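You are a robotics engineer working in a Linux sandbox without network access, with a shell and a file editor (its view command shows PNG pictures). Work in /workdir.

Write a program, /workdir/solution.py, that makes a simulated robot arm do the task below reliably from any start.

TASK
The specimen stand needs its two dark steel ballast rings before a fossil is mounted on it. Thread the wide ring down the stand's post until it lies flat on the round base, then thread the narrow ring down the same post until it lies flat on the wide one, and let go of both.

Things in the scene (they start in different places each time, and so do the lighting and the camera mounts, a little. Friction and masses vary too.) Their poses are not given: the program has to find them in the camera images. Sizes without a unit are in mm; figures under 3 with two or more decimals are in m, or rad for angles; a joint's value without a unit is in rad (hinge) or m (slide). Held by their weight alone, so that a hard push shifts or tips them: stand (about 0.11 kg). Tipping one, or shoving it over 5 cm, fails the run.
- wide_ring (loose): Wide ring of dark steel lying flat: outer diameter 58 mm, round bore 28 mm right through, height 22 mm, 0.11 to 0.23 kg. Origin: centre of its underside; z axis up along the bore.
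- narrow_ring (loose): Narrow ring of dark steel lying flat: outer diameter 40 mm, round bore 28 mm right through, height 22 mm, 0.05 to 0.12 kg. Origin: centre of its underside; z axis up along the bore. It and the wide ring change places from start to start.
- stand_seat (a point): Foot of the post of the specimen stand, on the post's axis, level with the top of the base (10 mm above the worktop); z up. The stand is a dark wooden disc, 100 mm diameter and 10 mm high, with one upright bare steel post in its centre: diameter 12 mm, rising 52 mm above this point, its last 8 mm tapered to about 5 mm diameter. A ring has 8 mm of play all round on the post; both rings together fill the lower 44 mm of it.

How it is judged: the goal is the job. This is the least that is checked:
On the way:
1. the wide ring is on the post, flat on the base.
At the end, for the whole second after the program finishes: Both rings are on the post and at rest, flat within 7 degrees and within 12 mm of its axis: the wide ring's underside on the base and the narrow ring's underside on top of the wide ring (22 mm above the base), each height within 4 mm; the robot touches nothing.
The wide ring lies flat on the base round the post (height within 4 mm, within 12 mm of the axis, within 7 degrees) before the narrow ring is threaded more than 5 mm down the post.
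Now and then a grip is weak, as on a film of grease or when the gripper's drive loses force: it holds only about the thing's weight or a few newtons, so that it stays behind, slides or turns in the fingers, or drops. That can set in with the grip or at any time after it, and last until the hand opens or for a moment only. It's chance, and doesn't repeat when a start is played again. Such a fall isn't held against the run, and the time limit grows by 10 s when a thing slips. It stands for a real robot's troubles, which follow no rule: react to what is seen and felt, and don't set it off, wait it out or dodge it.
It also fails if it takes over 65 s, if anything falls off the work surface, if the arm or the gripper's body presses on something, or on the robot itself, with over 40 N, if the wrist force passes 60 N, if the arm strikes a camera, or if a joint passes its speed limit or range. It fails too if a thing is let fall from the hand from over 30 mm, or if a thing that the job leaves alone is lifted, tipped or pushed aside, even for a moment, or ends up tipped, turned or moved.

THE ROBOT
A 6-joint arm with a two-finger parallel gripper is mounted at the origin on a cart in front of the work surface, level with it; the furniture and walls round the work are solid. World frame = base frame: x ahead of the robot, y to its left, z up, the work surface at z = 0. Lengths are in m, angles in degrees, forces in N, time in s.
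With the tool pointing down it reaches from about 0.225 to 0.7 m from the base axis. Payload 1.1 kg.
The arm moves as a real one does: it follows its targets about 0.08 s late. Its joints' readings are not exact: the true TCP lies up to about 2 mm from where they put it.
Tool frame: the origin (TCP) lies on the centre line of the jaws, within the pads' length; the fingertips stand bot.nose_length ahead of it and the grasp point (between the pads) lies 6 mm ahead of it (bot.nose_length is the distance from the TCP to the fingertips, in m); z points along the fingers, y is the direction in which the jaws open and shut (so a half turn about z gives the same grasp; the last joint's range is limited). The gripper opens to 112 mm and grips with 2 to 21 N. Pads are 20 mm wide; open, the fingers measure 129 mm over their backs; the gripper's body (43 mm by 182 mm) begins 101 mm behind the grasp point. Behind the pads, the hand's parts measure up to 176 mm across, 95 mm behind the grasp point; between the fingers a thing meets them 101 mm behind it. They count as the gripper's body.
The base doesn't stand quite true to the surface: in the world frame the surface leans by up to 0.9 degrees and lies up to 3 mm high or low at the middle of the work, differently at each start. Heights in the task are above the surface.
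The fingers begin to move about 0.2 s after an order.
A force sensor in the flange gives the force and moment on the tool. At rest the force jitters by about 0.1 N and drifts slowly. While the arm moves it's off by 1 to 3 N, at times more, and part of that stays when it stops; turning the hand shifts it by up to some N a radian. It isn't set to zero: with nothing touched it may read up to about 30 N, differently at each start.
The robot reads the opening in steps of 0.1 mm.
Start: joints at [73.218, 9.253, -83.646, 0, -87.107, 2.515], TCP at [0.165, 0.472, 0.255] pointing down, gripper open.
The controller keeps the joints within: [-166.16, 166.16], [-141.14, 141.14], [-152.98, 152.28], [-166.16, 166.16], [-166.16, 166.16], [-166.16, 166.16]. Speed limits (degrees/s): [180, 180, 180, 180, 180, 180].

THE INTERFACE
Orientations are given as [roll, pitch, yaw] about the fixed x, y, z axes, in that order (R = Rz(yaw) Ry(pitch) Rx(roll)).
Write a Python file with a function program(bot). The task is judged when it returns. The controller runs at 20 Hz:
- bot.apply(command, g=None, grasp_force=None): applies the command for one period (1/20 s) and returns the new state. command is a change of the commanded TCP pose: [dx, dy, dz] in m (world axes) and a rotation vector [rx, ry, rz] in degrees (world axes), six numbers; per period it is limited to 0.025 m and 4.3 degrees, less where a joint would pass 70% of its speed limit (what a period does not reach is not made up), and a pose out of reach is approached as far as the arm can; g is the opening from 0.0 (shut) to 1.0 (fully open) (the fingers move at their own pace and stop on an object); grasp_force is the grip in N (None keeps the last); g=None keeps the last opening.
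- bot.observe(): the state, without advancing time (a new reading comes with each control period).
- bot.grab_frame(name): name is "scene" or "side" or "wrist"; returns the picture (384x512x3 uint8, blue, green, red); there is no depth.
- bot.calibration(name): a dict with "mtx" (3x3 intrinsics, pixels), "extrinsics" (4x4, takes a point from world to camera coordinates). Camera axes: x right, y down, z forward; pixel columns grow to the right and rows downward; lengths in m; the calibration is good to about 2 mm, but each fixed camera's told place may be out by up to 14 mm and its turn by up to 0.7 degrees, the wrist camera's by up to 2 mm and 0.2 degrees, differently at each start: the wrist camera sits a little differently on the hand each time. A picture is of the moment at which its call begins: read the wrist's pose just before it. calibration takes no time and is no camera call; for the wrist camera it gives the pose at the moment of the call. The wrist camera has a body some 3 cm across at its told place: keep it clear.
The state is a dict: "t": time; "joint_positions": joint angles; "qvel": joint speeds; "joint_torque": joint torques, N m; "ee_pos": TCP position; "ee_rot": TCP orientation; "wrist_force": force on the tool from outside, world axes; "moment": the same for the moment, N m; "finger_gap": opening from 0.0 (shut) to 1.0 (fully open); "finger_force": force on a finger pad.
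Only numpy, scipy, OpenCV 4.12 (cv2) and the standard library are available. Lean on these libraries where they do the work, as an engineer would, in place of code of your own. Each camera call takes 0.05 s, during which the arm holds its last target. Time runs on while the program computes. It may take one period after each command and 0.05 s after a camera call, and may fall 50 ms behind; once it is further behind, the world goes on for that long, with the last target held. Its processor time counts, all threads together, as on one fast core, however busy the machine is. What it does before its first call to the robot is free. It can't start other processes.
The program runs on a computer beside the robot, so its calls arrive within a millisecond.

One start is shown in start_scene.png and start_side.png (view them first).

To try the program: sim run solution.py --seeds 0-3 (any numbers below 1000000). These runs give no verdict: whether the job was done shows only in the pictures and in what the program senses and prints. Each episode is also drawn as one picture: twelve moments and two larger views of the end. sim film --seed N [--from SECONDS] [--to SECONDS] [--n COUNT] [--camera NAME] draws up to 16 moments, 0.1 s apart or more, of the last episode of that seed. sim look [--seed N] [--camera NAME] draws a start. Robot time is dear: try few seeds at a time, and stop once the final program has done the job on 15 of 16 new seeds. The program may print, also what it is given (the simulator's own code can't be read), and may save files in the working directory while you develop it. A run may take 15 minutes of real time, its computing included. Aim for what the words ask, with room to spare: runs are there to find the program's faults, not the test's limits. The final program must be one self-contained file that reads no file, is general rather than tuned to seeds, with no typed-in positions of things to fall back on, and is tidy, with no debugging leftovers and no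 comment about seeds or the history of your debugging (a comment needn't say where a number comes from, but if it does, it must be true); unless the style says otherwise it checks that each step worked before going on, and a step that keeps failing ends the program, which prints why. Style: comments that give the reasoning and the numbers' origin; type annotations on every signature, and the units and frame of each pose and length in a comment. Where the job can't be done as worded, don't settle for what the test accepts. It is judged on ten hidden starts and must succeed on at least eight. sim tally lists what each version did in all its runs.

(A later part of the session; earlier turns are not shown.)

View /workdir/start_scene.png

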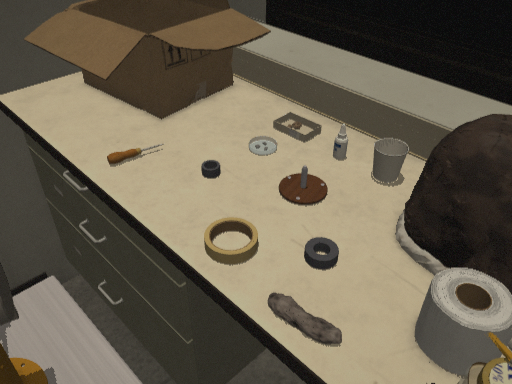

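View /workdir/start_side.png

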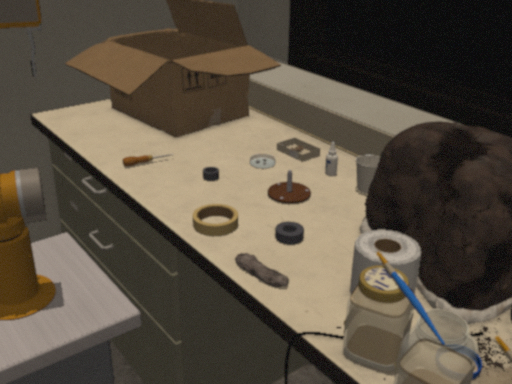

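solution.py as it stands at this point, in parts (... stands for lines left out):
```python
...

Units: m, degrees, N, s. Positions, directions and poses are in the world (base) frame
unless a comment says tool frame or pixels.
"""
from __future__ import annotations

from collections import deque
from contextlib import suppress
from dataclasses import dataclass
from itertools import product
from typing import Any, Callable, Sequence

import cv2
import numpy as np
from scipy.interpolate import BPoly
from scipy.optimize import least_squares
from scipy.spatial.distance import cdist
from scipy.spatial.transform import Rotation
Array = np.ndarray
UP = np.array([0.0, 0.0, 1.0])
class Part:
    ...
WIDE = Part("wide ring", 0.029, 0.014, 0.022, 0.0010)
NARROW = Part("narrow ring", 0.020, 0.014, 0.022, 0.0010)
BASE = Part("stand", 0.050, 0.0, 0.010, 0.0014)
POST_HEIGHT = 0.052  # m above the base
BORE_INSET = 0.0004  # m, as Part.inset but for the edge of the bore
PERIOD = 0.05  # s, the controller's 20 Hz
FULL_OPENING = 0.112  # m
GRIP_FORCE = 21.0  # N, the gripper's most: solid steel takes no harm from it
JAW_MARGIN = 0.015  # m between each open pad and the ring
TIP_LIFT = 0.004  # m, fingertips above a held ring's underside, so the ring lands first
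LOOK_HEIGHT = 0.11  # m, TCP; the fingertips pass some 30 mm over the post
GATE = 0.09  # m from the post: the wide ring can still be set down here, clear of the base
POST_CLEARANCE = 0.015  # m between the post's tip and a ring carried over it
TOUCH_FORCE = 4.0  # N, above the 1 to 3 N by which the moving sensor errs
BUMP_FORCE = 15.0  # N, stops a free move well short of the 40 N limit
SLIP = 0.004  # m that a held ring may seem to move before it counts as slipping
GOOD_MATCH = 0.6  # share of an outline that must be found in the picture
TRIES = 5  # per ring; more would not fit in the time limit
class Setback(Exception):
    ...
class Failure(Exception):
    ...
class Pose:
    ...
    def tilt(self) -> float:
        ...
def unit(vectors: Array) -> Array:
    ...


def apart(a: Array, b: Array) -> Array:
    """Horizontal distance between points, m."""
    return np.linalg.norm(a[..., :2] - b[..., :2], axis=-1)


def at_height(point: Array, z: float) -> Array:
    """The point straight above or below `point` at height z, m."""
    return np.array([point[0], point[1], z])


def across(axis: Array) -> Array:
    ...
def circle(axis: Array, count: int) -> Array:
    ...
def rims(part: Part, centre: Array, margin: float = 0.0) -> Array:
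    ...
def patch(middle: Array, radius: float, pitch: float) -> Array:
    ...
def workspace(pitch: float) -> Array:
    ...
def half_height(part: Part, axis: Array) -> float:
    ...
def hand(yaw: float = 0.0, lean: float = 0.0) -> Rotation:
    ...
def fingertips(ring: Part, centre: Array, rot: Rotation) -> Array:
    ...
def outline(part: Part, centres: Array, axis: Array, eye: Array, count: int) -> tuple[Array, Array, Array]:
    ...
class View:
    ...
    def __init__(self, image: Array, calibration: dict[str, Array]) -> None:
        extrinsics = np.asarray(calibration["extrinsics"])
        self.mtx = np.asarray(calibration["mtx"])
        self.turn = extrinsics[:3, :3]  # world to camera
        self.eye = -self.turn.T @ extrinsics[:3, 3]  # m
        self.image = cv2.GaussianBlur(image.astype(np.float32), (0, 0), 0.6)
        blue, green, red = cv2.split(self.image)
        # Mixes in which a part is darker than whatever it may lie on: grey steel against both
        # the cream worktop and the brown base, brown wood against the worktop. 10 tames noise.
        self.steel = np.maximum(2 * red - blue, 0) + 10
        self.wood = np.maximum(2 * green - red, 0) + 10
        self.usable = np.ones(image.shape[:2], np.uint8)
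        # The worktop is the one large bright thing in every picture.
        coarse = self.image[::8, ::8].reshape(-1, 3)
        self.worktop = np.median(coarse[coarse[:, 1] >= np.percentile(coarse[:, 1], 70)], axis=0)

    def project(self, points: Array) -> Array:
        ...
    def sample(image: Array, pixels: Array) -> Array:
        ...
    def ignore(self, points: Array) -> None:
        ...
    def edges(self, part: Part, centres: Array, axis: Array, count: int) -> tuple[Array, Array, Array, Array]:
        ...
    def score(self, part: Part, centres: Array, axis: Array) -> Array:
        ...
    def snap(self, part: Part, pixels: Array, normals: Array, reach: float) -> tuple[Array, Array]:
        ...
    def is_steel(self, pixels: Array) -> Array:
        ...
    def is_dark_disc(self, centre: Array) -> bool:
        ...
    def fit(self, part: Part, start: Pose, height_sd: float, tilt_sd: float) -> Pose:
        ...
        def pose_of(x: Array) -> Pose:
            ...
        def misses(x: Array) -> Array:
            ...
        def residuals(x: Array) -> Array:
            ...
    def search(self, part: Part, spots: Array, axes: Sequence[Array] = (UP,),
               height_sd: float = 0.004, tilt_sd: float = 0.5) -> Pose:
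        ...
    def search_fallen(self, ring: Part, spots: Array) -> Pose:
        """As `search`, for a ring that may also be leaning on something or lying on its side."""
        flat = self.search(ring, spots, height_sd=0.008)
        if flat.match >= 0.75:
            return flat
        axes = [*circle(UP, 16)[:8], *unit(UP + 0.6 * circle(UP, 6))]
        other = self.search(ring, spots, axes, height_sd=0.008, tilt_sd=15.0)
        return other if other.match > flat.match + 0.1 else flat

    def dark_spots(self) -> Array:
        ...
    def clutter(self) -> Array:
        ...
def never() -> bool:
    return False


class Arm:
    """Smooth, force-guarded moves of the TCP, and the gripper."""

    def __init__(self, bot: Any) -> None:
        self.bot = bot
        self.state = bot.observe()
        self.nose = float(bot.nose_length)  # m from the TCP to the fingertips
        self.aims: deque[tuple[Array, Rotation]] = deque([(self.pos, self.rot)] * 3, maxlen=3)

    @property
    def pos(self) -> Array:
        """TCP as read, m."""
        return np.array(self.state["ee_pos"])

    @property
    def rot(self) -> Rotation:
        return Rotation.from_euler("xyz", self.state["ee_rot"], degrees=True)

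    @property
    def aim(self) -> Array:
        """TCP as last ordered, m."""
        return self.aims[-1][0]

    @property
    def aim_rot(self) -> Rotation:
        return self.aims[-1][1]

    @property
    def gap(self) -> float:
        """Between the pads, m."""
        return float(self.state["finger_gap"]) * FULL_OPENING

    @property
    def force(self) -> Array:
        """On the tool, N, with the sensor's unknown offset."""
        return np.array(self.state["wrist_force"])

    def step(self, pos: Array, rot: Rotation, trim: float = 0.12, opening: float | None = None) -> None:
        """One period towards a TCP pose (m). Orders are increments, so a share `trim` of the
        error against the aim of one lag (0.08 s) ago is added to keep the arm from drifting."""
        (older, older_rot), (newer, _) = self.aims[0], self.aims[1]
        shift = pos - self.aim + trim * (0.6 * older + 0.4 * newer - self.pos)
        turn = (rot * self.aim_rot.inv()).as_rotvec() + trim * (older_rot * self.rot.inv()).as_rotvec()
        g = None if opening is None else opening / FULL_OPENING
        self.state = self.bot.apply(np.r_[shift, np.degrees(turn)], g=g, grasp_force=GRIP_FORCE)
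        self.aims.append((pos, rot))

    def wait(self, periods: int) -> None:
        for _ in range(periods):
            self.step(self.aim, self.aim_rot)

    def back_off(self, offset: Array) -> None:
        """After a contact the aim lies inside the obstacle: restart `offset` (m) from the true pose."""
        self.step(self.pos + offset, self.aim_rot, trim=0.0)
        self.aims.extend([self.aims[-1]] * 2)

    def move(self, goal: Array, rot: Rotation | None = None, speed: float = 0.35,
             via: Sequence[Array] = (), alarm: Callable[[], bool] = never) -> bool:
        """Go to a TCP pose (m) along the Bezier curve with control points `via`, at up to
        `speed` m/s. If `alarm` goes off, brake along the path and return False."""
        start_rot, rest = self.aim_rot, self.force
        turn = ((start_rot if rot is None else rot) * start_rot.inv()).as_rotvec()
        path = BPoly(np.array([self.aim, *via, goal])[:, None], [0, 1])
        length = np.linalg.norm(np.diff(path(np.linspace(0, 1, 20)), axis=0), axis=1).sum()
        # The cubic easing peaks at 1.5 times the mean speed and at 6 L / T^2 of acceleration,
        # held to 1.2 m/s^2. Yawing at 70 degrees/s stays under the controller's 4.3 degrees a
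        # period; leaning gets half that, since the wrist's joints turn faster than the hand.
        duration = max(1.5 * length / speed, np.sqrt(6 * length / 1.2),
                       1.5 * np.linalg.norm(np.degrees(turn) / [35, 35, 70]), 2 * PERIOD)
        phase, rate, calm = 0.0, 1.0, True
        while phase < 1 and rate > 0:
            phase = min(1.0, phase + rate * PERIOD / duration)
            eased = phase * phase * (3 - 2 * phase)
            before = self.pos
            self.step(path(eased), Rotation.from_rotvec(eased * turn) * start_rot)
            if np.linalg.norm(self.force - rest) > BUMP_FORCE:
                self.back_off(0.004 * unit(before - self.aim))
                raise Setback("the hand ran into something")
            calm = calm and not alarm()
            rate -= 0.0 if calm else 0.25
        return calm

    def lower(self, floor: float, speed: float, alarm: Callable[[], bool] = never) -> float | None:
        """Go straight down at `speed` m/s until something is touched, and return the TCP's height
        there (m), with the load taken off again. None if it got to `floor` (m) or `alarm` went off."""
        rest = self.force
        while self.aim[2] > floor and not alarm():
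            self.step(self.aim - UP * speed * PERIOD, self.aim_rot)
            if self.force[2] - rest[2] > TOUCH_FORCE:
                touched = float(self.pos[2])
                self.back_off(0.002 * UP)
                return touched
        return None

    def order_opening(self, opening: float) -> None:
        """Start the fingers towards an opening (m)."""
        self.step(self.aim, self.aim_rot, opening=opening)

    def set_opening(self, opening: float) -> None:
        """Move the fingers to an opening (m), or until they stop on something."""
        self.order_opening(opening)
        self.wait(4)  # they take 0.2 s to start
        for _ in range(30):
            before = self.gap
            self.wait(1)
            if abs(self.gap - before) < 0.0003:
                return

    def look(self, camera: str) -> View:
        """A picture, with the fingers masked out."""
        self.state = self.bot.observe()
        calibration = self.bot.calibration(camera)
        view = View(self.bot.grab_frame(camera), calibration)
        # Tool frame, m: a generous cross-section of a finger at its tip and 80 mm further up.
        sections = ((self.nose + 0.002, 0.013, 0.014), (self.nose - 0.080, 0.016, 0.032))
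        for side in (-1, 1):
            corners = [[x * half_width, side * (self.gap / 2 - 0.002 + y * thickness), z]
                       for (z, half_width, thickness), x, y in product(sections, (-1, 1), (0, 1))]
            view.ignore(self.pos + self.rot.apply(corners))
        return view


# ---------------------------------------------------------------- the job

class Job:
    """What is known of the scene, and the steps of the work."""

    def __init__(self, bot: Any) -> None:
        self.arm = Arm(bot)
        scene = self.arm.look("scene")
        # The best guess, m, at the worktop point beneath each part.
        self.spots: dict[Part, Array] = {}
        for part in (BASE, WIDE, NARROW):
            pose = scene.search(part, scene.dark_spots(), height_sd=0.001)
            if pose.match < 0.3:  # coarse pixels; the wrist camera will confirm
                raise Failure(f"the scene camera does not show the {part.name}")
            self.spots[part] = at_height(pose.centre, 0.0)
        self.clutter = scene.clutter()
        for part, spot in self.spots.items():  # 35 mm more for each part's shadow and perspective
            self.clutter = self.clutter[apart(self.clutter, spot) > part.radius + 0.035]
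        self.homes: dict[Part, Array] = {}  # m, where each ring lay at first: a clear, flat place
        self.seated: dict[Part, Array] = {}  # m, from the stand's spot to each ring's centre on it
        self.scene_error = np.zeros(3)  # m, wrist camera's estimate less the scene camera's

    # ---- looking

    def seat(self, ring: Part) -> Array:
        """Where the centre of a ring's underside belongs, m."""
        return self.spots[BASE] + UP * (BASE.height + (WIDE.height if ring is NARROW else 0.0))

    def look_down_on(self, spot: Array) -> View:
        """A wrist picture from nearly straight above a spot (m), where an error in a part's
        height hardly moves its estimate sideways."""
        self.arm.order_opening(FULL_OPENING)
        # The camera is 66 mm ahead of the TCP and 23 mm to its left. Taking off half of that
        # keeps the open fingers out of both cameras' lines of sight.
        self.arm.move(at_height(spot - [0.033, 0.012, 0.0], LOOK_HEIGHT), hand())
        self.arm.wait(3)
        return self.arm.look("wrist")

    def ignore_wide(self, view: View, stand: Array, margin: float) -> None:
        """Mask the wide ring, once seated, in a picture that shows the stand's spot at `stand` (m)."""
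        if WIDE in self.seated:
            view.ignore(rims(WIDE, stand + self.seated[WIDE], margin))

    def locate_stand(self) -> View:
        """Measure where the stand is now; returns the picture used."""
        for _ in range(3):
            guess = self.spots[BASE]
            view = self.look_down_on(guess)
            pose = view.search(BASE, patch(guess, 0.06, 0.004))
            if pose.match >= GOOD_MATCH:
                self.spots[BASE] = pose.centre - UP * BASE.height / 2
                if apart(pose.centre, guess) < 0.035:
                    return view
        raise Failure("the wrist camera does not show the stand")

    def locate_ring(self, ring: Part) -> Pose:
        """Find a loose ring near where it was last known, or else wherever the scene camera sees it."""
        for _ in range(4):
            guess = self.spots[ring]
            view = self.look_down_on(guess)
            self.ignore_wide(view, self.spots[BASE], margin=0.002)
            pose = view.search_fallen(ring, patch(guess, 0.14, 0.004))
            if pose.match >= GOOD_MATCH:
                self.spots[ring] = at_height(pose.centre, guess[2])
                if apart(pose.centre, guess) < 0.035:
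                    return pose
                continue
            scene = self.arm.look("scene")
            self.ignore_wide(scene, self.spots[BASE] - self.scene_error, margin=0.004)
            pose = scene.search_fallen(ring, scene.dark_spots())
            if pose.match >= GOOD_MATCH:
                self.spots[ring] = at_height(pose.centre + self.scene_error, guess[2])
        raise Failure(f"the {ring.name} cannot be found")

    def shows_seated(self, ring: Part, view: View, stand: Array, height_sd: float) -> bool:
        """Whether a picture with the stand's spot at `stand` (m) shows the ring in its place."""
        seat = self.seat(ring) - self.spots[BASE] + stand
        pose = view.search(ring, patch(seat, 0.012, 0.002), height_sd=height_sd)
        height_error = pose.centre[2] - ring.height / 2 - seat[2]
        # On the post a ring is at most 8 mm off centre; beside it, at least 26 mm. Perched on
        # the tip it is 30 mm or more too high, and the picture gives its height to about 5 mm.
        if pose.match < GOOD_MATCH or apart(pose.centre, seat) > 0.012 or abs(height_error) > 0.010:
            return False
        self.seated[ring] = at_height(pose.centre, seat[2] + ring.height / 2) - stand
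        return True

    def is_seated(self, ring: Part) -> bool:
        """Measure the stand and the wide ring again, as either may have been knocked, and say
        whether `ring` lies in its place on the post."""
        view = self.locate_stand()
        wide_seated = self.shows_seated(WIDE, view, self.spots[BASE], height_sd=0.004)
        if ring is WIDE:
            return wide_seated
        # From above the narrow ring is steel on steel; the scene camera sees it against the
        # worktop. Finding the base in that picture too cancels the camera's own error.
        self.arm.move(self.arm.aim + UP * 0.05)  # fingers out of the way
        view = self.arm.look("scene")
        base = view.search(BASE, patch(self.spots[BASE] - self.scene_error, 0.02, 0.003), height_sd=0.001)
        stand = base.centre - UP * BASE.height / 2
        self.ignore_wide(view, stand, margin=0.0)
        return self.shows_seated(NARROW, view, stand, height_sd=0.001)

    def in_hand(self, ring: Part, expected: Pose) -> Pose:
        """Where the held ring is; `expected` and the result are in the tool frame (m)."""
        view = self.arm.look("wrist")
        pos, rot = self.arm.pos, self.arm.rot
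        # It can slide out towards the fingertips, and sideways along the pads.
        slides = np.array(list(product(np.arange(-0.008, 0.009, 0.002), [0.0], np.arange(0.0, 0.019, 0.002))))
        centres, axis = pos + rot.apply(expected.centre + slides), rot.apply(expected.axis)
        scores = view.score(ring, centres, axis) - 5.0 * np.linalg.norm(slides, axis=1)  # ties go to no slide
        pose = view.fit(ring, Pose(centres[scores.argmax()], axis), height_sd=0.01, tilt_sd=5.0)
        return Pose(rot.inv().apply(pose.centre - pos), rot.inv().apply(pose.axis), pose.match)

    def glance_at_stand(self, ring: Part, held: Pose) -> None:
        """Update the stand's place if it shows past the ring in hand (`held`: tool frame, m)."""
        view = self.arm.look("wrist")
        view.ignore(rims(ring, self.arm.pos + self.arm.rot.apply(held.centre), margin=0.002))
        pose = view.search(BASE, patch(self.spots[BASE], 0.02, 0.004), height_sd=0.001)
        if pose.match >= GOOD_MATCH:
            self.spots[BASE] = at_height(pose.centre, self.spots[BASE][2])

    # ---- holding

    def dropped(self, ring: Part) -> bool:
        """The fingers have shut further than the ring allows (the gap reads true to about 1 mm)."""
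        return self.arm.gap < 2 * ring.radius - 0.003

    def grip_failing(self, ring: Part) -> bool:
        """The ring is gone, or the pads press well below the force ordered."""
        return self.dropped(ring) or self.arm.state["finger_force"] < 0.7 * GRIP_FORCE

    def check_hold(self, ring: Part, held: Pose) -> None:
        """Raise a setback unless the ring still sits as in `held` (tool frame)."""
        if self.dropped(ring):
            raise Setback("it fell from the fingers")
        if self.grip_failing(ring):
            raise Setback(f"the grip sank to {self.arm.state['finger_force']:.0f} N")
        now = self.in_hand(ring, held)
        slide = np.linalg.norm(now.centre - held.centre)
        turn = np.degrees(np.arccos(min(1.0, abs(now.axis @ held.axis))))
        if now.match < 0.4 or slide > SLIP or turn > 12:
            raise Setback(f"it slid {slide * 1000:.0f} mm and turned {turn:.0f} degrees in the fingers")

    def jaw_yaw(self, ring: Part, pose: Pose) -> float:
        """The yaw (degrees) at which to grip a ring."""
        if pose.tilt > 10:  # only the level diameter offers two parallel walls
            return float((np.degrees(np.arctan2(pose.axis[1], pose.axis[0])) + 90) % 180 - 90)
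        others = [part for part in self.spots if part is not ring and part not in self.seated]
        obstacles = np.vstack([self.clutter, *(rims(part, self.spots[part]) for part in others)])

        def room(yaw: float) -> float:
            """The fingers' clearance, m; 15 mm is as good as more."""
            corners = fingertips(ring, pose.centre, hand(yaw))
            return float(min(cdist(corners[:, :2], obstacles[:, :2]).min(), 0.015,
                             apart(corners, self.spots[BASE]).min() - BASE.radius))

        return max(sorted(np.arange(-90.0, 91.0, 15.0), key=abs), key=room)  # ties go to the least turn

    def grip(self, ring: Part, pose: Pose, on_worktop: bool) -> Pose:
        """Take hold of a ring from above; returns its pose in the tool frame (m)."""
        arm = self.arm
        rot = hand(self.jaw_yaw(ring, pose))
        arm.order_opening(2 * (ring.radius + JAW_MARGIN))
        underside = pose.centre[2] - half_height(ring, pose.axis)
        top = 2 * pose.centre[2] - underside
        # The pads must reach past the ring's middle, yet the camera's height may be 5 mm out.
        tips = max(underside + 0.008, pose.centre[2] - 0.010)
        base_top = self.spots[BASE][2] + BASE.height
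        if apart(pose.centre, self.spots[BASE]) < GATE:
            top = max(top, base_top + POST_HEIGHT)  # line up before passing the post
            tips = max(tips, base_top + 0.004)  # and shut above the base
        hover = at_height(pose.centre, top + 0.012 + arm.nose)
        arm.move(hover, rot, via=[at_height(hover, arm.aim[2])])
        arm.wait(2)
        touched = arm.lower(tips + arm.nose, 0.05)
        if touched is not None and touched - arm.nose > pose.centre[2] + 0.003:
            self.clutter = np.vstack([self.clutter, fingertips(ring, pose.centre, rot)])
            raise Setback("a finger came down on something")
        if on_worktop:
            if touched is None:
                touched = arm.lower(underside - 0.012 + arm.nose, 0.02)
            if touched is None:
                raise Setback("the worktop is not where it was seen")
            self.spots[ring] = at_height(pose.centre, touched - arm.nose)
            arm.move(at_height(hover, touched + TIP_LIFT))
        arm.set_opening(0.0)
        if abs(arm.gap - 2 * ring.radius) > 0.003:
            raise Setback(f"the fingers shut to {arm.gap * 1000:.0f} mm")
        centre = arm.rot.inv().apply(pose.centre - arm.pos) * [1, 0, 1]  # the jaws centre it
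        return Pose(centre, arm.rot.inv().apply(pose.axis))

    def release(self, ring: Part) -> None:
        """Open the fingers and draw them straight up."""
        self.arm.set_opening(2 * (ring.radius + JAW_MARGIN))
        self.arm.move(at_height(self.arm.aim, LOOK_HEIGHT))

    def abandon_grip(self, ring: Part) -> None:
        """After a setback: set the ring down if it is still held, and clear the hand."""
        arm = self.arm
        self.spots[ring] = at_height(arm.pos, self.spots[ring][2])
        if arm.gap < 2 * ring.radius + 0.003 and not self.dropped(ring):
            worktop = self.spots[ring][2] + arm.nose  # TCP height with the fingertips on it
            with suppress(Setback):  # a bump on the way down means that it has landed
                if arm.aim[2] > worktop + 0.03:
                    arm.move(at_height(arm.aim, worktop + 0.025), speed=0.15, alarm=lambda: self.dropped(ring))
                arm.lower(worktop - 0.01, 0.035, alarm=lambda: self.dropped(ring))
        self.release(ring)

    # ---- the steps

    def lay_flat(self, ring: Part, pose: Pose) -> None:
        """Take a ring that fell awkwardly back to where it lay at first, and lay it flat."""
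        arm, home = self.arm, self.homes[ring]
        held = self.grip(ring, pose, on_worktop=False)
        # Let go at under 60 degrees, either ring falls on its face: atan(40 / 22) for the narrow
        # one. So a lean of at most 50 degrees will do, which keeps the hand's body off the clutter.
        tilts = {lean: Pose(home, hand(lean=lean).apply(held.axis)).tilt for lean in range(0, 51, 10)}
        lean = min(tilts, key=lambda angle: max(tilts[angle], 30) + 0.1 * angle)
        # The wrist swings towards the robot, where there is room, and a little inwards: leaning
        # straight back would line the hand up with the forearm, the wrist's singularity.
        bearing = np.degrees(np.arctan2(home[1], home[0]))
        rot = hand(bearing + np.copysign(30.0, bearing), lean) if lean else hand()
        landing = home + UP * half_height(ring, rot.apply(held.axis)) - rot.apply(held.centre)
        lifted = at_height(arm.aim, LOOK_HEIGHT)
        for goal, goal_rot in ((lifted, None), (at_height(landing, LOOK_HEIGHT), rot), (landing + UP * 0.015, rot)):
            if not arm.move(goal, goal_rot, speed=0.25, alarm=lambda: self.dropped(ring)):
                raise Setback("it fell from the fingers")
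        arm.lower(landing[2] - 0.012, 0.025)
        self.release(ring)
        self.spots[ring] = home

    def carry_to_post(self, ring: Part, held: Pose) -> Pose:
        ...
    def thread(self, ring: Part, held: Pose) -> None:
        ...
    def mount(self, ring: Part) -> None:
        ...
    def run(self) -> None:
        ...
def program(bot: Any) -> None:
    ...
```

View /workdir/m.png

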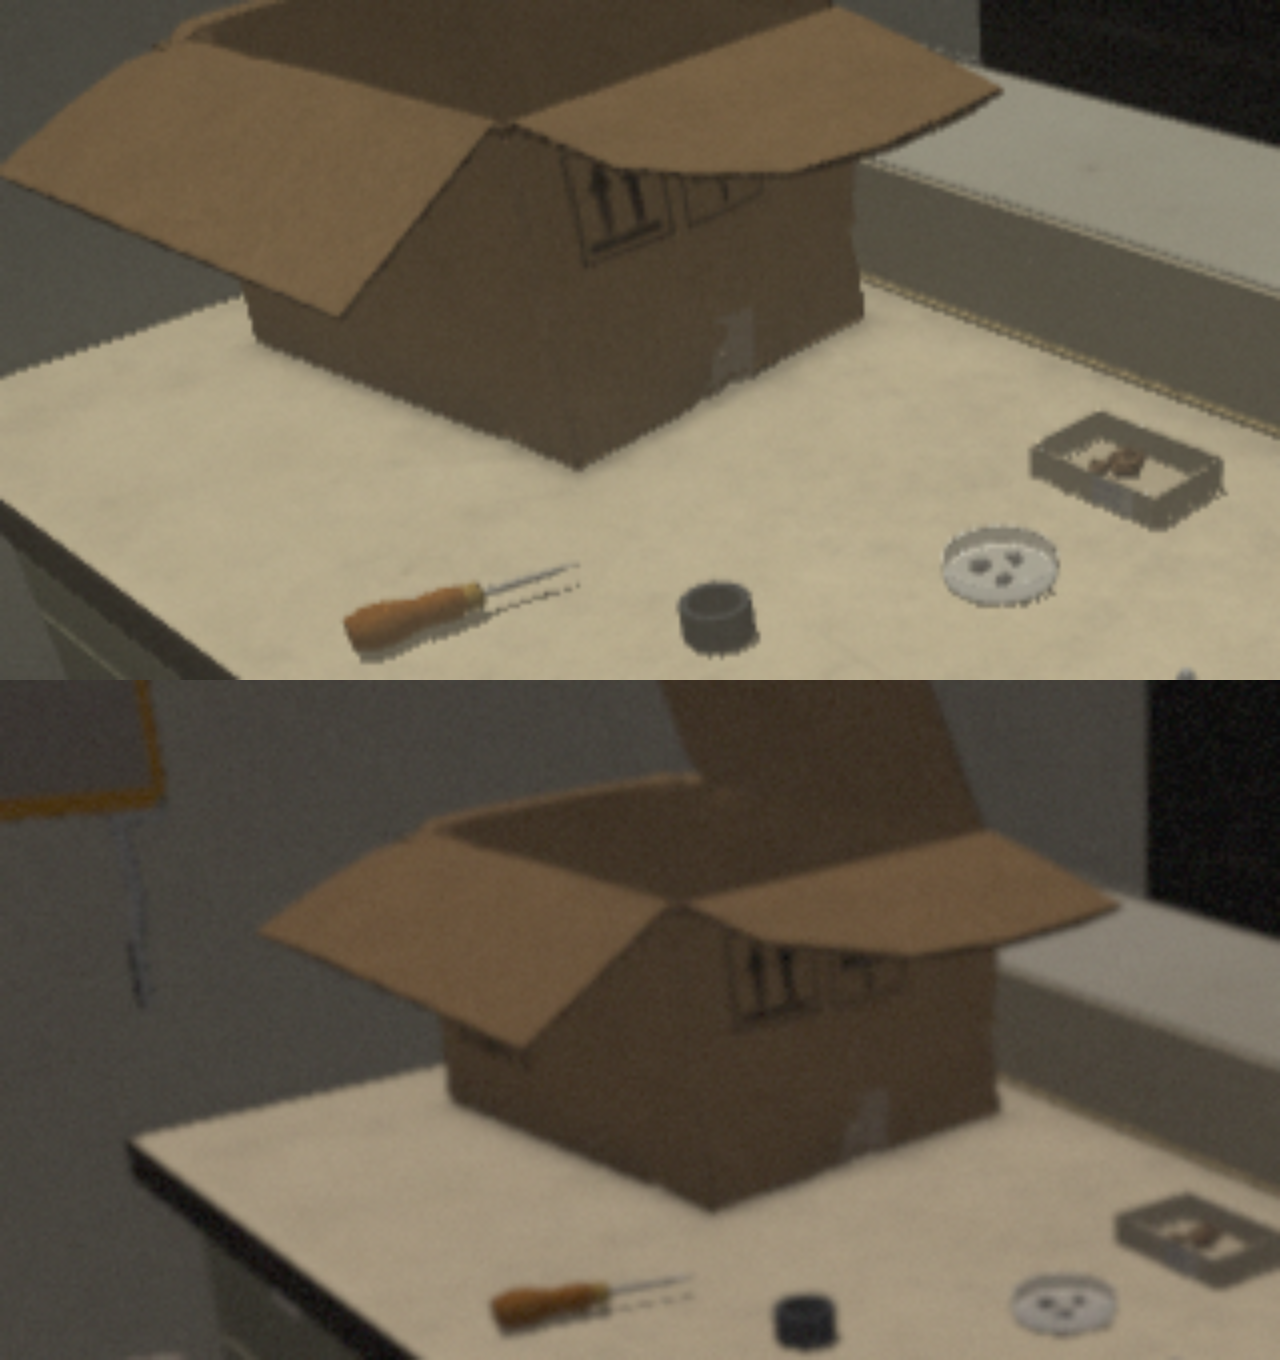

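```bash
cd /workdir; cat > a15.py <<'E'
import pickle,numpy as np,glob
from scipy.spatial.transform import Rotation
np.set_printoptions(precision=3,suppress=True)
D=pickle.load(open('d/p0.pkl','rb'))
def ray(n,u,v):
    c=D[n][1];T=np.linalg.inv(c['extrinsics']);return T[:3,3],T[:3,:3]@np.linalg.solve(c['mtx'],[u/4,v/4,1])
def pl(n,u,v,ax,val):
    o,d=ray(n,u,v);return o+d*(val-o[ax])/d[ax]
for n,P in (('scene',[(580,468),(500,125),(340,316),(615,168),(862,318),(1000,90)]),('side',[(712,530),(678,222),(525,367),(780,262),(998,430),(1120,226)])):
    b=pl(n,*P[0],2,0); b2=pl(n,*P[4],2,0)
    print(n,'foot',b,b2,'top',pl(n,*P[1],1,b[1]),'flap1',pl(n,*P[2],1,b[1]),'flap2',pl(n,*P[3],0,b[0]),pl(n,*P[5],0,b2[0]))
for f in sorted(glob.glob('d/r_*')+glob.glob('d/old/r_*')):
    _,S=pickle.load(open(f,'rb'))
    C=np.array([[x,y,-.12] for x in(-.022,.022) for y in (-.091,.091)])
    P=np.vstack([s['ee_pos']+Rotation.from_euler('xyz',s['ee_rot'],degrees=True).apply(C) for s in S]); P=P[P[:,0]>.44]
    print(f[-8:-4],P[P[:,1].argmax()],end=' | ')
E
python3 a15.py
```

```text
scene foot [0.603 0.497 0.   ] [0.881 0.521 0.   ] top [0.598 0.497 0.225] flap1 [0.472 0.497 0.152] flap2 [0.603 0.398 0.219] [0.881 0.367 0.196]
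side foot [0.577 0.475 0.   ] [0.847 0.5   0.   ] top [0.575 0.475 0.218] flap1 [0.454 0.475 0.147] flap2 [0.577 0.355 0.215] [0.847 0.349 0.187]
6628 [0.493 0.305 0.231] | 6897 [0.551 0.365 0.231] | 2864 [0.516 0.345 0.231] | 5394 [0.47  0.305 0.141] | 8278 [0.52  0.3   0.148] | 1516 [0.559 0.323 0.139] | 5394 [0.47  0.304 0.162] | 1707 [0.469 0.298 0.144] | 6209 [0.49  0.348 0.165] | 7630 [0.53  0.353 0.153] | 4266 [0.625 0.321 0.23 ] | 5993 [0.511 0.275 0.139] | 7573 [0.496 0.284 0.161] | 1236 [0.469 0.354 0.138] | 3550 [0.523 0.316 0.135] | 9286 [0.473 0.352 0.132] | 8469 [0.522 0.264 0.169] | 8961 [0.484 0.299 0.145] | 3517 [0.519 0.277 0.142] | _449 [0.557 0.317 0.155] | 9286 [0.475 0.352 0.22 ] | 7573 [0.505 0.327 0.152] | 1236 [0.469 0.353 0.138] | 3550 [0.522 0.318 0.18 ] | 8469 [0.522 0.264 0.169] | 3517 [0.518 0.278 0.182] | 8961 [0.484 0.299 0.145] | _449 [0.557 0.317 0.155] | 8469 [0.522 0.264 0.169] | 1236 [0.469 0.39  0.161] | 7573 [0.496 0.284 0.165] | 7573 [0.497 0.32  0.155] | 3550 [0.523 0.316 0.135] |
```

```bash
cd /workdir; python3 - <<'E'
s=open('solution.py').read()
def rep(a,b):
    global s
    assert s.count(a)==1,a
    s=s.replace(a,b)
def between(a,b,new):
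    global s
    i=s.index(a); j=s.index(b,i); s=s[:i]+new+s[j:]
rep("from contextlib import suppress\n","")
rep("np.maximum(2 * red - blue, 0)","np.maximum(3 * red - 2 * blue, 0)")
rep("return other if other.match > flat.match + 0.1 else flat","return other if other.match > max(flat.match + 0.1, 0.65) else flat  # shadows reach 0.6")
rep('''def at_height(''','''def bearing(vector: Array) -> float:
    """Degrees from the x axis towards the y axis."""
    return float(np.degrees(np.arctan2(vector[1], vector[0])))


def at_height(''')
rep("return float((np.degrees(np.arctan2(pose.axis[1], pose.axis[0])) + 90) % 180 - 90)","return (bearing(pose.axis) + 90) % 180 - 90")
rep('''        return max(sorted(np.arange(-90.0, 91.0, 15.0), key=abs), key=room)  # ties go to the least turn
''','''        # Given room, turn half as far as the base does: that keeps both the camera and the outer
        # end of the hand's 182 mm body away from the tall things behind the work.
        turns = sorted(range(-90, 91, 15), key=abs)
        return max((bearing(pose.centre) / 2 + turn for turn in turns), key=room)
''')
rep('''        bearing = np.degrees(np.arctan2(home[1], home[0]))
        rot = hand(bearing + np.copysign(30.0, bearing), lean) if lean else hand()
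''','''        rot = hand(bearing(home) + np.copysign(30.0, home[1]), lean) if lean else hand(bearing(home) / 2)
''')
between('    def set_opening','    def look(','''    def set_opening(self, opening: float) -> None:
        """Move the fingers to an opening (m), or until they stop on something."""
        self.order_opening(opening)
        self.wait(4)  # they take 0.2 s to start
        self.wait_for_fingers()

    def wait_for_fingers(self) -> None:
        for _ in range(30):
            before = self.gap
            self.wait(1)
            if abs(self.gap - before) < 0.0003:
                return

''')
between('    def abandon_grip','    # ---- the steps','''    def abandon_grip(self, ring: Part) -> None:
        """After a setback: set the ring down if it is still held in any way, and clear the hand."""
        arm = self.arm

        def empty() -> bool:
            return not 0.015 < arm.gap < 2 * ring.radius + 0.003  # the post is 12 mm thick

        self.spots[ring] = at_height(arm.pos, self.spots[ring][2])
        arm.wait_for_fingers()
        arm.lower(self.spots[ring][2] + arm.nose - 0.010, 0.05, alarm=empty)
        self.release(ring)

''')
rep('''        for _ in range(4):
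            guess = self.spots[ring]''','''        for _ in range(5):
            guess = self.spots[ring]''')
open('solution.py','w').write(s)
E
cat solution.py
```

```text
"""Thread the wide ring and then the narrow ring down the post of the specimen stand.

The scene camera says roughly where the three parts are. The wrist camera then locates each
one by fitting its known outline to the picture's edges (the hand's shadow and the changing
light defeat plain thresholds), and heights are settled by touch. A ring that slips in the
fingers is set down and gripped afresh; one that falls is looked for and picked up again.

Units: m, degrees, N, s. Positions, directions and poses are in the world (base) frame
unless a comment says tool frame or pixels.
"""
from __future__ import annotations

from collections import deque
from dataclasses import dataclass
from itertools import product
from typing import Any, Callable, Sequence

import cv2
import numpy as np
from scipy.interpolate import BPoly
from scipy.optimize import least_squares
from scipy.spatial.distance import cdist
from scipy.spatial.transform import Rotation

Array = np.ndarray
UP = np.array([0.0, 0.0, 1.0])


@dataclass(frozen=True)
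class Part:
    """A cylinder with the task's dimensions, in m."""
    name: str
    radius: float
    bore: float  # radius of the hole, 0 for none
    height: float
    inset: float  # how far inside `radius` the rim shows, measured in wrist pictures


WIDE = Part("wide ring", 0.029, 0.014, 0.022, 0.0010)
NARROW = Part("narrow ring", 0.020, 0.014, 0.022, 0.0010)
BASE = Part("stand", 0.050, 0.0, 0.010, 0.0014)
POST_HEIGHT = 0.052  # m above the base
BORE_INSET = 0.0004  # m, as Part.inset but for the edge of the bore

PERIOD = 0.05  # s, the controller's 20 Hz
FULL_OPENING = 0.112  # m
GRIP_FORCE = 21.0  # N, the gripper's most: solid steel takes no harm from it
JAW_MARGIN = 0.015  # m between each open pad and the ring
TIP_LIFT = 0.004  # m, fingertips above a held ring's underside, so the ring lands first
LOOK_HEIGHT = 0.11  # m, TCP; the fingertips pass some 30 mm over the post
GATE = 0.09  # m from the post: the wide ring can still be set down here, clear of the base
POST_CLEARANCE = 0.015  # m between the post's tip and a ring carried over it
TOUCH_FORCE = 4.0  # N, above the 1 to 3 N by which the moving sensor errs
BUMP_FORCE = 15.0  # N, stops a free move well short of the 40 N limit
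SLIP = 0.004  # m that a held ring may seem to move before it counts as slipping
GOOD_MATCH = 0.6  # share of an outline that must be found in the picture
TRIES = 5  # per ring; more would not fit in the time limit


class Setback(Exception):
    """A step did not work, but another try may."""


class Failure(Exception):
    """The job cannot go on."""


# ---------------------------------------------------------------- geometry

@dataclass
class Pose:
    """Where a part is."""
    centre: Array  # m, on the axis at half height
    axis: Array  # unit vector
    match: float = 0.0  # share of the outer outline that was found in the picture

    @property
    def tilt(self) -> float:
        """Degrees by which the axis is off the z axis."""
        return float(np.degrees(np.arccos(min(1.0, abs(self.axis[2])))))


def unit(vectors: Array) -> Array:
    return vectors / np.maximum(np.linalg.norm(vectors, axis=-1, keepdims=True), 1e-12)


def apart(a: Array, b: Array) -> Array:
    """Horizontal distance between points, m."""
    return np.linalg.norm(a[..., :2] - b[..., :2], axis=-1)


def bearing(vector: Array) -> float:
    """Degrees from the x axis towards the y axis."""
    return float(np.degrees(np.arctan2(vector[1], vector[0])))


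def at_height(point: Array, z: float) -> Array:
    """The point straight above or below `point` at height z, m."""
    return np.array([point[0], point[1], z])


def across(axis: Array) -> Array:
    """Two unit vectors square to `axis` and to each other."""
    first = unit(np.cross(axis, np.eye(3)[np.argmin(np.abs(axis))]))
    return np.array([first, np.cross(axis, first)])


def circle(axis: Array, count: int) -> Array:
    """Unit vectors spread evenly round `axis`."""
    angles = (np.arange(count) + 0.5) * 2 * np.pi / count
    return np.c_[np.cos(angles), np.sin(angles)] @ across(axis)


def rims(part: Part, centre: Array, margin: float = 0.0) -> Array:
    """Points on both outer rims of an upright part, `margin` further out; all in m."""
    rim = centre + (part.radius + margin) * circle(UP, 24)
    return np.vstack([rim - UP * part.height / 2, rim + UP * part.height / 2])


def patch(middle: Array, radius: float, pitch: float) -> Array:
    """A level, round grid of points about `middle`, all in m."""
    x, y = np.meshgrid(*[np.arange(-radius, radius + pitch / 2, pitch)] * 2)
    return middle + np.c_[x.ravel(), y.ravel(), np.zeros(x.size)][np.hypot(x, y).ravel() <= radius]


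def workspace(pitch: float) -> Array:
    """Grid points (m) at z = 0, ahead of the robot and within its 0.225 to 0.7 m reach."""
    points = patch(np.zeros(3), 0.72, pitch)  # 20 mm more for the fixed camera's error
    return points[points[:, 0] > 0.225]


def half_height(part: Part, axis: Array) -> float:
    """How far (m) the lowest point of a part lies below its centre."""
    upright = min(1.0, abs(axis[2]))
    return float(upright * part.height / 2 + np.sqrt(1 - upright ** 2) * part.radius)


def hand(yaw: float = 0.0, lean: float = 0.0) -> Rotation:
    """Tool pointing down. At yaw 0 the jaws open along y and the camera faces away from the
    robot; a positive lean (degrees) swings the hand about the jaws' axis, camera uppermost."""
    return Rotation.from_euler("xyz", [180.0, -lean, yaw], degrees=True)


def fingertips(ring: Part, centre: Array, rot: Rotation) -> Array:
    """Corners (m) of the area that the fingertips, 20 mm by about 9 mm, sweep to grip a ring."""
    reach = ring.radius + np.array([0.0, JAW_MARGIN + 0.009])
    return centre + rot.apply(list(product((-0.010, 0.010), (*reach, *-reach), [0.0])))


def outline(part: Part, centres: Array, axis: Array, eye: Array, count: int) -> tuple[Array, Array, Array]:
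    """The silhouette that a part shows to a camera at `eye`, for each of several centres (m).

    Returns points (m), normals pointing out of the material and whether each point shows,
    indexed [centre, point]. The last `count` points are those of the bore.
    """
    radial = circle(axis, count)
    to_eye = eye - centres
    along = (to_eye @ axis)[:, None]
    sideways = to_eye - along * axis
    distance = np.linalg.norm(sideways, axis=1, keepdims=True)
    points, normals, shown = [], [], []

    # The two straight edges of the wall, which matter when it is seen from the side.
    radius = part.radius - part.inset / 2
    cos = radius / np.maximum(distance, radius)
    steps = np.linspace(-0.35, 0.35, count // 10)[:, None] * axis * part.height
    long_enough = part.height * distance / np.linalg.norm(to_eye, axis=1, keepdims=True) > 0.010
    for side in (-1, 1):
        normal = cos * unit(sideways) + side * np.sqrt(1 - cos ** 2) * np.cross(axis, unit(sideways))
        points.append(radius * normal[:, None] + steps)
        normals.append(np.repeat(normal[:, None], len(steps), axis=1))
        shown.append(np.repeat(long_enough, len(steps), axis=1))

    # Where a wall faces the camera its far rim bounds the silhouette; elsewhere its near rim.
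    near = np.where(along >= 0, 1.0, -1.0)
    for radius, outward in ((part.radius - part.inset, 1), (part.bore + BORE_INSET, -1)):
        end = np.where(outward * (to_eye @ radial.T - radius) > 0, -near, near)[..., None]
        rim = radius * radial + end * axis * part.height / 2
        ray = rim - to_eye[:, None]
        normal = np.cross(np.cross(axis, radial), ray)
        points.append(rim)
        normals.append(normal * np.sign(np.sum(normal * (outward * radial + end * axis), -1, keepdims=True)))
        # The bore's edge shows only where the line of sight also clears its other opening.
        other = rim - ray * end * part.height / ((ray @ axis)[..., None] + 1e-9)
        shown.append((outward > 0) | (np.linalg.norm(other @ across(axis).T, axis=-1) < radius - 0.001))
    return centres[:, None] + np.hstack(points), np.hstack(normals), np.hstack(shown)


# ---------------------------------------------------------------- seeing

class View:
    """One calibrated picture."""

    def __init__(self, image: Array, calibration: dict[str, Array]) -> None:
        extrinsics = np.asarray(calibration["extrinsics"])
        self.mtx = np.asarray(calibration["mtx"])
        self.turn = extrinsics[:3, :3]  # world to camera
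        self.eye = -self.turn.T @ extrinsics[:3, 3]  # m
        self.image = cv2.GaussianBlur(image.astype(np.float32), (0, 0), 0.6)
        blue, green, red = cv2.split(self.image)
        # Mixes in which a part is darker than whatever it may lie on: grey steel against both
        # the cream worktop and the brown base, brown wood against the worktop. 10 tames noise.
        self.steel = np.maximum(3 * red - 2 * blue, 0) + 10
        self.wood = np.maximum(2 * green - red, 0) + 10
        self.usable = np.ones(image.shape[:2], np.uint8)
        # The worktop is the one large bright thing in every picture.
        coarse = self.image[::8, ::8].reshape(-1, 3)
        self.worktop = np.median(coarse[coarse[:, 1] >= np.percentile(coarse[:, 1], 70)], axis=0)

    def project(self, points: Array) -> Array:
        """Pixels of world points (m)."""
        seen = (points - self.eye) @ (self.mtx @ self.turn).T
        return seen[..., :2] / np.maximum(seen[..., 2:], 1e-3)

    @staticmethod
    def sample(image: Array, pixels: Array) -> Array:
        """Values at a 2-D array of pixels; 1 outside the picture (0 for a mask)."""
        border = 0 if image.dtype == np.uint8 else 1
        return cv2.remap(image, pixels.astype(np.float32), None, cv2.INTER_LINEAR, borderValue=(border,) * 3)

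    def ignore(self, points: Array) -> None:
        """Take no edges from where a known dark body with these corners (m) appears."""
        cv2.fillConvexPoly(self.usable, cv2.convexHull(np.rint(self.project(points)).astype(np.int32)), 0)

    def edges(self, part: Part, centres: Array, axis: Array, count: int) -> tuple[Array, Array, Array, Array]:
        """`outline` in this picture: points (m), pixels, pixel normals and which are usable."""
        points, normals, shown = outline(part, centres, axis, self.eye, count)
        pixels = self.project(points)
        return points, pixels, unit(normals @ self.turn[:2].T), shown & (self.sample(self.usable, pixels) > 0)

    def score(self, part: Part, centres: Array, axis: Array) -> Array:
        """For each centre (m), from -1 to 1: how well the picture darkens inwards across the
        outline. Ratios, clipped, let an edge in shadow count as much as one in the light."""
        tone = self.wood if part is BASE else self.steel
        _, pixels, normals, usable = self.edges(part, centres, axis, 20)
        step = np.log(self.sample(tone, pixels + 2.5 * normals) / self.sample(tone, pixels - 2.5 * normals))
        return np.sum(np.clip(step / 0.5, -1, 1) * usable, axis=1) / np.maximum(usable.sum(axis=1), 12)

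    def snap(self, part: Part, pixels: Array, normals: Array, reach: float) -> tuple[Array, Array]:
        """The best dark-to-light edge within `reach` pixels along each normal, and whether there is one."""
        offsets = np.arange(-reach - 1, reach + 1.01, 0.25)
        profile = self.sample(self.wood if part is BASE else self.steel,
                              pixels[:, None] + offsets[:, None] * normals[:, None])
        outer, inner, offsets = profile[:, 8:], profile[:, :-8], offsets[5:-5]  # 2 pixels apart
        rise = outer - inner
        steepest = (rise[:, 1:-1] >= rise[:, :-2]) & (rise[:, 1:-1] >= rise[:, 2:])
        merit = steepest * np.log(outer / inner)[:, 1:-1] * np.exp(-0.5 * (offsets / reach) ** 2)
        return pixels + offsets[merit.argmax(axis=1), None] * normals, merit.max(axis=1) > 0.12

    def is_steel(self, pixels: Array) -> Array:
        """Which pixels are dark and not much redder than the worktop, as the base and tape are."""
        blue, green, red = (self.sample(self.image, pixels[None])[0] / self.worktop).T
        return (green < 0.75) & (red < 1.1 * blue)

    def is_dark_disc(self, centre: Array) -> bool:
        """Whether a base-sized outline at `centre` (m) is filled in, as the tape roll's is not."""
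        tones = self.sample(self.wood, self.project(patch(centre, 0.75 * BASE.radius, 0.006))[None])
        return bool(np.mean(tones < 0.7 * (2 * self.worktop[1] - self.worktop[2])) > 0.75)

    def fit(self, part: Part, start: Pose, height_sd: float, tilt_sd: float) -> Pose:
        """Refine a pose that is right to a few pixels. `height_sd` (m) and `tilt_sd` (degrees)
        say how far the start's height and axis may be out."""
        count = 60
        spread = np.array([0.02, 0.02, height_sd, np.radians(tilt_sd), np.radians(tilt_sd)])
        plane = across(start.axis)

        def pose_of(x: Array) -> Pose:
            return Pose(start.centre + x[:3] * spread[:3], unit(start.axis + (x[3:] * spread[3:]) @ plane))

        def misses(x: Array) -> Array:
            """Pixels by which the outline misses the edges, along its normals."""
            new = pose_of(x)
            arms = points - pose.centre
            moved = new.centre + arms + np.cross(np.cross(pose.axis, new.axis), arms)
            return np.sum((self.project(moved) - targets) * normals, axis=1)

        def residuals(x: Array) -> Array:
            # Cauchy weighting of the edges only: a shadow's edge must not pull, the prior must.
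            miss = misses(x)[found] / 0.6
            return np.r_[np.sign(miss) * np.sqrt(np.log1p(miss ** 2)), x]

        x = np.zeros(5)
        for reach in (4.0, 2.5, 2.0):
            pose = pose_of(x)
            points, pixels, normals, usable = (a[0] for a in self.edges(part, pose.centre[None], pose.axis, count))
            targets, found = self.snap(part, pixels, normals, reach)
            found &= usable
            if found.sum() < 12:
                return pose
            x = least_squares(residuals, x, x_scale="jac", ftol=1e-3, max_nfev=12).x
        result = pose_of(x)
        hits = found & (np.abs(misses(x)) < 0.8)
        hits &= self.is_dark_disc(result.centre) if part is BASE else self.is_steel(targets - 2.5 * normals)
        hits, usable, normals = hits[:-count], usable[:-count], normals[:-count]  # the bore may be hidden
        result.match = float(hits.sum() / max(usable.sum(), 0.4 * count))
        if start.tilt > 10:
            # Seen from the side a ring is nearly a rectangle, as shadows are: ask for all four sides.
            u, v = self.project(result.centre + 0.01 * result.axis) - self.project(result.centre)
            sides = np.rint((np.arctan2(normals[:, 1], normals[:, 0]) - np.arctan2(v, u)) / (np.pi / 2)) % 4
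            shares = [hits[sides == side].sum() / max(usable[sides == side].sum(), 3) for side in range(4)]
            result.match = min(result.match, float(np.mean(shares)))
< truncated lines 302-531 >
....centre - UP * BASE.height / 2
                if apart(pose.centre, guess) < 0.035:
                    return view
        raise Failure("the wrist camera does not show the stand")

    def locate_ring(self, ring: Part) -> Pose:
        """Find a loose ring near where it was last known, or else wherever the scene camera sees it."""
        for _ in range(5):
            guess = self.spots[ring]
            view = self.look_down_on(guess)
            self.ignore_wide(view, self.spots[BASE], margin=0.002)
            pose = view.search_fallen(ring, patch(guess, 0.14, 0.004))
            if pose.match >= GOOD_MATCH:
                self.spots[ring] = at_height(pose.centre, guess[2])
                if apart(pose.centre, guess) < 0.035:
                    return pose
                continue
            scene = self.arm.look("scene")
            self.ignore_wide(scene, self.spots[BASE] - self.scene_error, margin=0.004)
            pose = scene.search_fallen(ring, scene.dark_spots())
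            if pose.match >= GOOD_MATCH:
                self.spots[ring] = at_height(pose.centre + self.scene_error, guess[2])
        raise Failure(f"the {ring.name} cannot be found")

    def shows_seated(self, ring: Part, view: View, stand: Array, height_sd: float) -> bool:
        """Whether a picture with the stand's spot at `stand` (m) shows the ring in its place."""
        seat = self.seat(ring) - self.spots[BASE] + stand
        pose = view.search(ring, patch(seat, 0.012, 0.002), height_sd=height_sd)
        height_error = pose.centre[2] - ring.height / 2 - seat[2]
        # On the post a ring is at most 8 mm off centre; beside it, at least 26 mm. Perched on
        # the tip it is 30 mm or more too high, and the picture gives its height to about 5 mm.
        if pose.match < GOOD_MATCH or apart(pose.centre, seat) > 0.012 or abs(height_error) > 0.010:
            return False
        self.seated[ring] = at_height(pose.centre, seat[2] + ring.height / 2) - stand
        return True

    def is_seated(self, ring: Part) -> bool:
        """Measure the stand and the wide ring again, as either may have been knocked, and say
        whether `ring` lies in its place on the post."""
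        view = self.locate_stand()
        wide_seated = self.shows_seated(WIDE, view, self.spots[BASE], height_sd=0.004)
        if ring is WIDE:
            return wide_seated
        # From above the narrow ring is steel on steel; the scene camera sees it against the
        # worktop. Finding the base in that picture too cancels the camera's own error.
        self.arm.move(self.arm.aim + UP * 0.05)  # fingers out of the way
        view = self.arm.look("scene")
        base = view.search(BASE, patch(self.spots[BASE] - self.scene_error, 0.02, 0.003), height_sd=0.001)
        stand = base.centre - UP * BASE.height / 2
        self.ignore_wide(view, stand, margin=0.0)
        return self.shows_seated(NARROW, view, stand, height_sd=0.001)

    def in_hand(self, ring: Part, expected: Pose) -> Pose:
        """Where the held ring is; `expected` and the result are in the tool frame (m)."""
        view = self.arm.look("wrist")
        pos, rot = self.arm.pos, self.arm.rot
        # It can slide out towards the fingertips, and sideways along the pads.
        slides = np.array(list(product(np.arange(-0.008, 0.009, 0.002), [0.0], np.arange(0.0, 0.019, 0.002))))
        centres, axis = pos + rot.apply(expected.centre + slides), rot.apply(expected.axis)
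        scores = view.score(ring, centres, axis) - 5.0 * np.linalg.norm(slides, axis=1)  # ties go to no slide
        pose = view.fit(ring, Pose(centres[scores.argmax()], axis), height_sd=0.01, tilt_sd=5.0)
        return Pose(rot.inv().apply(pose.centre - pos), rot.inv().apply(pose.axis), pose.match)

    def glance_at_stand(self, ring: Part, held: Pose) -> None:
        """Update the stand's place if it shows past the ring in hand (`held`: tool frame, m)."""
        view = self.arm.look("wrist")
        view.ignore(rims(ring, self.arm.pos + self.arm.rot.apply(held.centre), margin=0.002))
        pose = view.search(BASE, patch(self.spots[BASE], 0.02, 0.004), height_sd=0.001)
        if pose.match >= GOOD_MATCH:
            self.spots[BASE] = at_height(pose.centre, self.spots[BASE][2])

    # ---- holding

    def dropped(self, ring: Part) -> bool:
        """The fingers have shut further than the ring allows (the gap reads true to about 1 mm)."""
        return self.arm.gap < 2 * ring.radius - 0.003

    def grip_failing(self, ring: Part) -> bool:
        """The ring is gone, or the pads press well below the force ordered."""
        return self.dropped(ring) or self.arm.state["finger_force"] < 0.7 * GRIP_FORCE

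    def check_hold(self, ring: Part, held: Pose) -> None:
        """Raise a setback unless the ring still sits as in `held` (tool frame)."""
        if self.dropped(ring):
            raise Setback("it fell from the fingers")
        if self.grip_failing(ring):
            raise Setback(f"the grip sank to {self.arm.state['finger_force']:.0f} N")
        now = self.in_hand(ring, held)
        slide = np.linalg.norm(now.centre - held.centre)
        turn = np.degrees(np.arccos(min(1.0, abs(now.axis @ held.axis))))
        if now.match < 0.4 or slide > SLIP or turn > 12:
            raise Setback(f"it slid {slide * 1000:.0f} mm and turned {turn:.0f} degrees in the fingers")

    def jaw_yaw(self, ring: Part, pose: Pose) -> float:
        """The yaw (degrees) at which to grip a ring."""
        if pose.tilt > 10:  # only the level diameter offers two parallel walls
            return (bearing(pose.axis) + 90) % 180 - 90
        others = [part for part in self.spots if part is not ring and part not in self.seated]
        obstacles = np.vstack([self.clutter, *(rims(part, self.spots[part]) for part in others)])

        def room(yaw: float) -> float:
            """The fingers' clearance, m; 15 mm is as good as more."""
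            corners = fingertips(ring, pose.centre, hand(yaw))
            return float(min(cdist(corners[:, :2], obstacles[:, :2]).min(), 0.015,
                             apart(corners, self.spots[BASE]).min() - BASE.radius))

        # Given room, turn half as far as the base does: that keeps both the camera and the outer
        # end of the hand's 182 mm body away from the tall things behind the work.
        turns = sorted(range(-90, 91, 15), key=abs)
        return max((bearing(pose.centre) / 2 + turn for turn in turns), key=room)

    def grip(self, ring: Part, pose: Pose, on_worktop: bool) -> Pose:
        """Take hold of a ring from above; returns its pose in the tool frame (m)."""
        arm = self.arm
        rot = hand(self.jaw_yaw(ring, pose))
        arm.order_opening(2 * (ring.radius + JAW_MARGIN))
        underside = pose.centre[2] - half_height(ring, pose.axis)
        top = 2 * pose.centre[2] - underside
        # The pads must reach past the ring's middle, yet the camera's height may be 5 mm out.
        tips = max(underside + 0.008, pose.centre[2] - 0.010)
        base_top = self.spots[BASE][2] + BASE.height
        if apart(pose.centre, self.spots[BASE]) < GATE:
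            top = max(top, base_top + POST_HEIGHT)  # line up before passing the post
            tips = max(tips, base_top + 0.004)  # and shut above the base
        hover = at_height(pose.centre, top + 0.012 + arm.nose)
        arm.move(hover, rot, via=[at_height(hover, arm.aim[2])])
        arm.wait(2)
        touched = arm.lower(tips + arm.nose, 0.05)
        if touched is not None and touched - arm.nose > pose.centre[2] + 0.003:
            self.clutter = np.vstack([self.clutter, fingertips(ring, pose.centre, rot)])
            raise Setback("a finger came down on something")
        if on_worktop:
            if touched is None:
                touched = arm.lower(underside - 0.012 + arm.nose, 0.02)
            if touched is None:
                raise Setback("the worktop is not where it was seen")
            self.spots[ring] = at_height(pose.centre, touched - arm.nose)
            arm.move(at_height(hover, touched + TIP_LIFT))
        arm.set_opening(0.0)
        if abs(arm.gap - 2 * ring.radius) > 0.003:
            raise Setback(f"the fingers shut to {arm.gap * 1000:.0f} mm")
        centre = arm.rot.inv().apply(pose.centre - arm.pos) * [1, 0, 1]  # the jaws centre it
        return Pose(centre, arm.rot.inv().apply(pose.axis))

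    def release(self, ring: Part) -> None:
        """Open the fingers and draw them straight up."""
        self.arm.set_opening(2 * (ring.radius + JAW_MARGIN))
        self.arm.move(at_height(self.arm.aim, LOOK_HEIGHT))

    def abandon_grip(self, ring: Part) -> None:
        """After a setback: set the ring down if it is still held in any way, and clear the hand."""
        arm = self.arm

        def empty() -> bool:
            return not 0.015 < arm.gap < 2 * ring.radius + 0.003  # the post is 12 mm thick

        self.spots[ring] = at_height(arm.pos, self.spots[ring][2])
        arm.wait_for_fingers()
        arm.lower(self.spots[ring][2] + arm.nose - 0.010, 0.05, alarm=empty)
        self.release(ring)

    # ---- the steps

    def lay_flat(self, ring: Part, pose: Pose) -> None:
        """Take a ring that fell awkwardly back to where it lay at first, and lay it flat."""
        arm, home = self.arm, self.homes[ring]
        held = self.grip(ring, pose, on_worktop=False)
        # Let go at under 60 degrees, either ring falls on its face: atan(40 / 22) for the narrow
        # one. So a lean of at most 50 degrees will do, which keeps the hand's body off the clutter.
        tilts = {lean: Pose(home, hand(lean=lean).apply(held.axis)).tilt for lean in range(0, 51, 10)}
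        lean = min(tilts, key=lambda angle: max(tilts[angle], 30) + 0.1 * angle)
        # The wrist swings towards the robot, where there is room, and a little inwards: leaning
        # straight back would line the hand up with the forearm, the wrist's singularity.
        rot = hand(bearing(home) + np.copysign(30.0, home[1]), lean) if lean else hand(bearing(home) / 2)
        landing = home + UP * half_height(ring, rot.apply(held.axis)) - rot.apply(held.centre)
        lifted = at_height(arm.aim, LOOK_HEIGHT)
        for goal, goal_rot in ((lifted, None), (at_height(landing, LOOK_HEIGHT), rot), (landing + UP * 0.015, rot)):
            if not arm.move(goal, goal_rot, speed=0.25, alarm=lambda: self.dropped(ring)):
                raise Setback("it fell from the fingers")
        arm.lower(landing[2] - 0.012, 0.025)
        self.release(ring)
        self.spots[ring] = home

    def carry_to_post(self, ring: Part, held: Pose) -> Pose:
        """Bring a ring gripped on the worktop over the post; `held` and the result are its pose
        in the tool frame (m)."""
        arm = self.arm
        held = self.in_hand(ring, held)
        if held.match < 0.4:
            raise Setback("it does not show between the fingers")
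        underside = arm.pos[2] - self.spots[ring][2]  # m below the TCP
        # A short lift shows a grip that leaves the ring behind while there is nowhere to fall.
        arm.move(arm.aim + UP * 0.010)
        arm.wait(2)
        self.check_hold(ring, held)

        height = self.spots[BASE][2] + BASE.height + POST_HEIGHT + POST_CLEARANCE + underside  # TCP, m
        away = at_height(arm.aim - self.spots[BASE], 0.0)
        gate = at_height(self.spots[BASE], height) + unit(away) * min(GATE, float(np.linalg.norm(away)))
        # The curve keeps some 40 mm up, over low clutter but with little way to fall, and then climbs.
        arm.move(gate, hand(), speed=0.22, via=[arm.aim + UP * 0.045, gate - UP * 0.040],
                 alarm=lambda: self.grip_failing(ring))
        arm.wait(1)
        self.glance_at_stand(ring, held)
        self.check_hold(ring, held)
        # Past the gate the post is the nearest safe place, so only a fall stops the move.
        over_post = at_height(self.spots[BASE] - hand().apply(held.centre), height)
        if not arm.move(over_post, speed=0.2, alarm=lambda: self.dropped(ring)):
            raise Setback("it fell from the fingers")
        return Pose(at_height(held.centre, underside - ring.height / 2), held.axis)

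    def thread(self, ring: Part, held: Pose) -> None:
        """Lower a ring held over the post (`held`: tool frame, m) until it lands, and let go."""
        arm = self.arm
        landing = self.seat(ring)[2] + held.centre[2] + ring.height / 2  # TCP height, m
        arm.wait(3)
        touched = arm.lower(landing + 0.008, 0.045, alarm=lambda: self.dropped(ring))
        if touched is None:
            touched = arm.lower(landing - 0.012, 0.02, alarm=lambda: self.dropped(ring))
        if self.dropped(ring):
            raise Setback("it fell from the fingers")
        # A ring that slid in the pads lands up to 18 mm early; the post's tip is at least 30 mm up.
        if touched is not None and touched > landing + 0.022:
            home = self.homes[ring]
            arm.move(arm.aim + UP * POST_CLEARANCE)
            arm.move(at_height(home, arm.aim[2]), speed=0.22, alarm=lambda: self.dropped(ring))
            raise Setback("it caught on the tip of the post")
        self.spots[ring] = at_height(arm.pos, self.spots[BASE][2])
        self.release(ring)

    def mount(self, ring: Part) -> None:
        """Get one ring on to the post, trying again after each setback."""
        for _ in range(TRIES):
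            pose = self.locate_ring(ring)
            self.homes.setdefault(ring, self.spots[ring])
            clear_of_base = apart(pose.centre, self.spots[BASE]) > BASE.radius + ring.radius - 0.003
            try:
                if pose.tilt < 10 and clear_of_base:
                    held = self.grip(ring, pose, on_worktop=True)
                    self.thread(ring, self.carry_to_post(ring, held))
                else:
                    print(f"{ring.name}: lies awkwardly (tilt {pose.tilt:.0f} degrees), laying it flat")
                    self.lay_flat(ring, pose)
            except Setback as setback:
                print(f"{ring.name}: {setback}")
                self.abandon_grip(ring)
            # Even a ring that fell may have landed on the post, if it fell inside the gate.
            if apart(self.spots[ring], self.spots[BASE]) < GATE - 0.005 and self.is_seated(ring):
                print(f"{ring.name}: seated")
                return
        raise Failure(f"the {ring.name} is not on the post after {TRIES} tries")

    def run(self) -> None:
        rough = self.spots[BASE]
        self.locate_stand()
        self.scene_error = self.spots[BASE] - rough
        self.clutter += self.scene_error
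        for ring in (WIDE, NARROW):
            self.spots[ring] = self.spots[ring] + self.scene_error
        for ring in (WIDE, NARROW):
            self.mount(ring)


def program(bot: Any) -> None:
    try:
        Job(bot).run()
    except (Failure, Setback) as reason:
        print(f"Stopped: {reason}")
```

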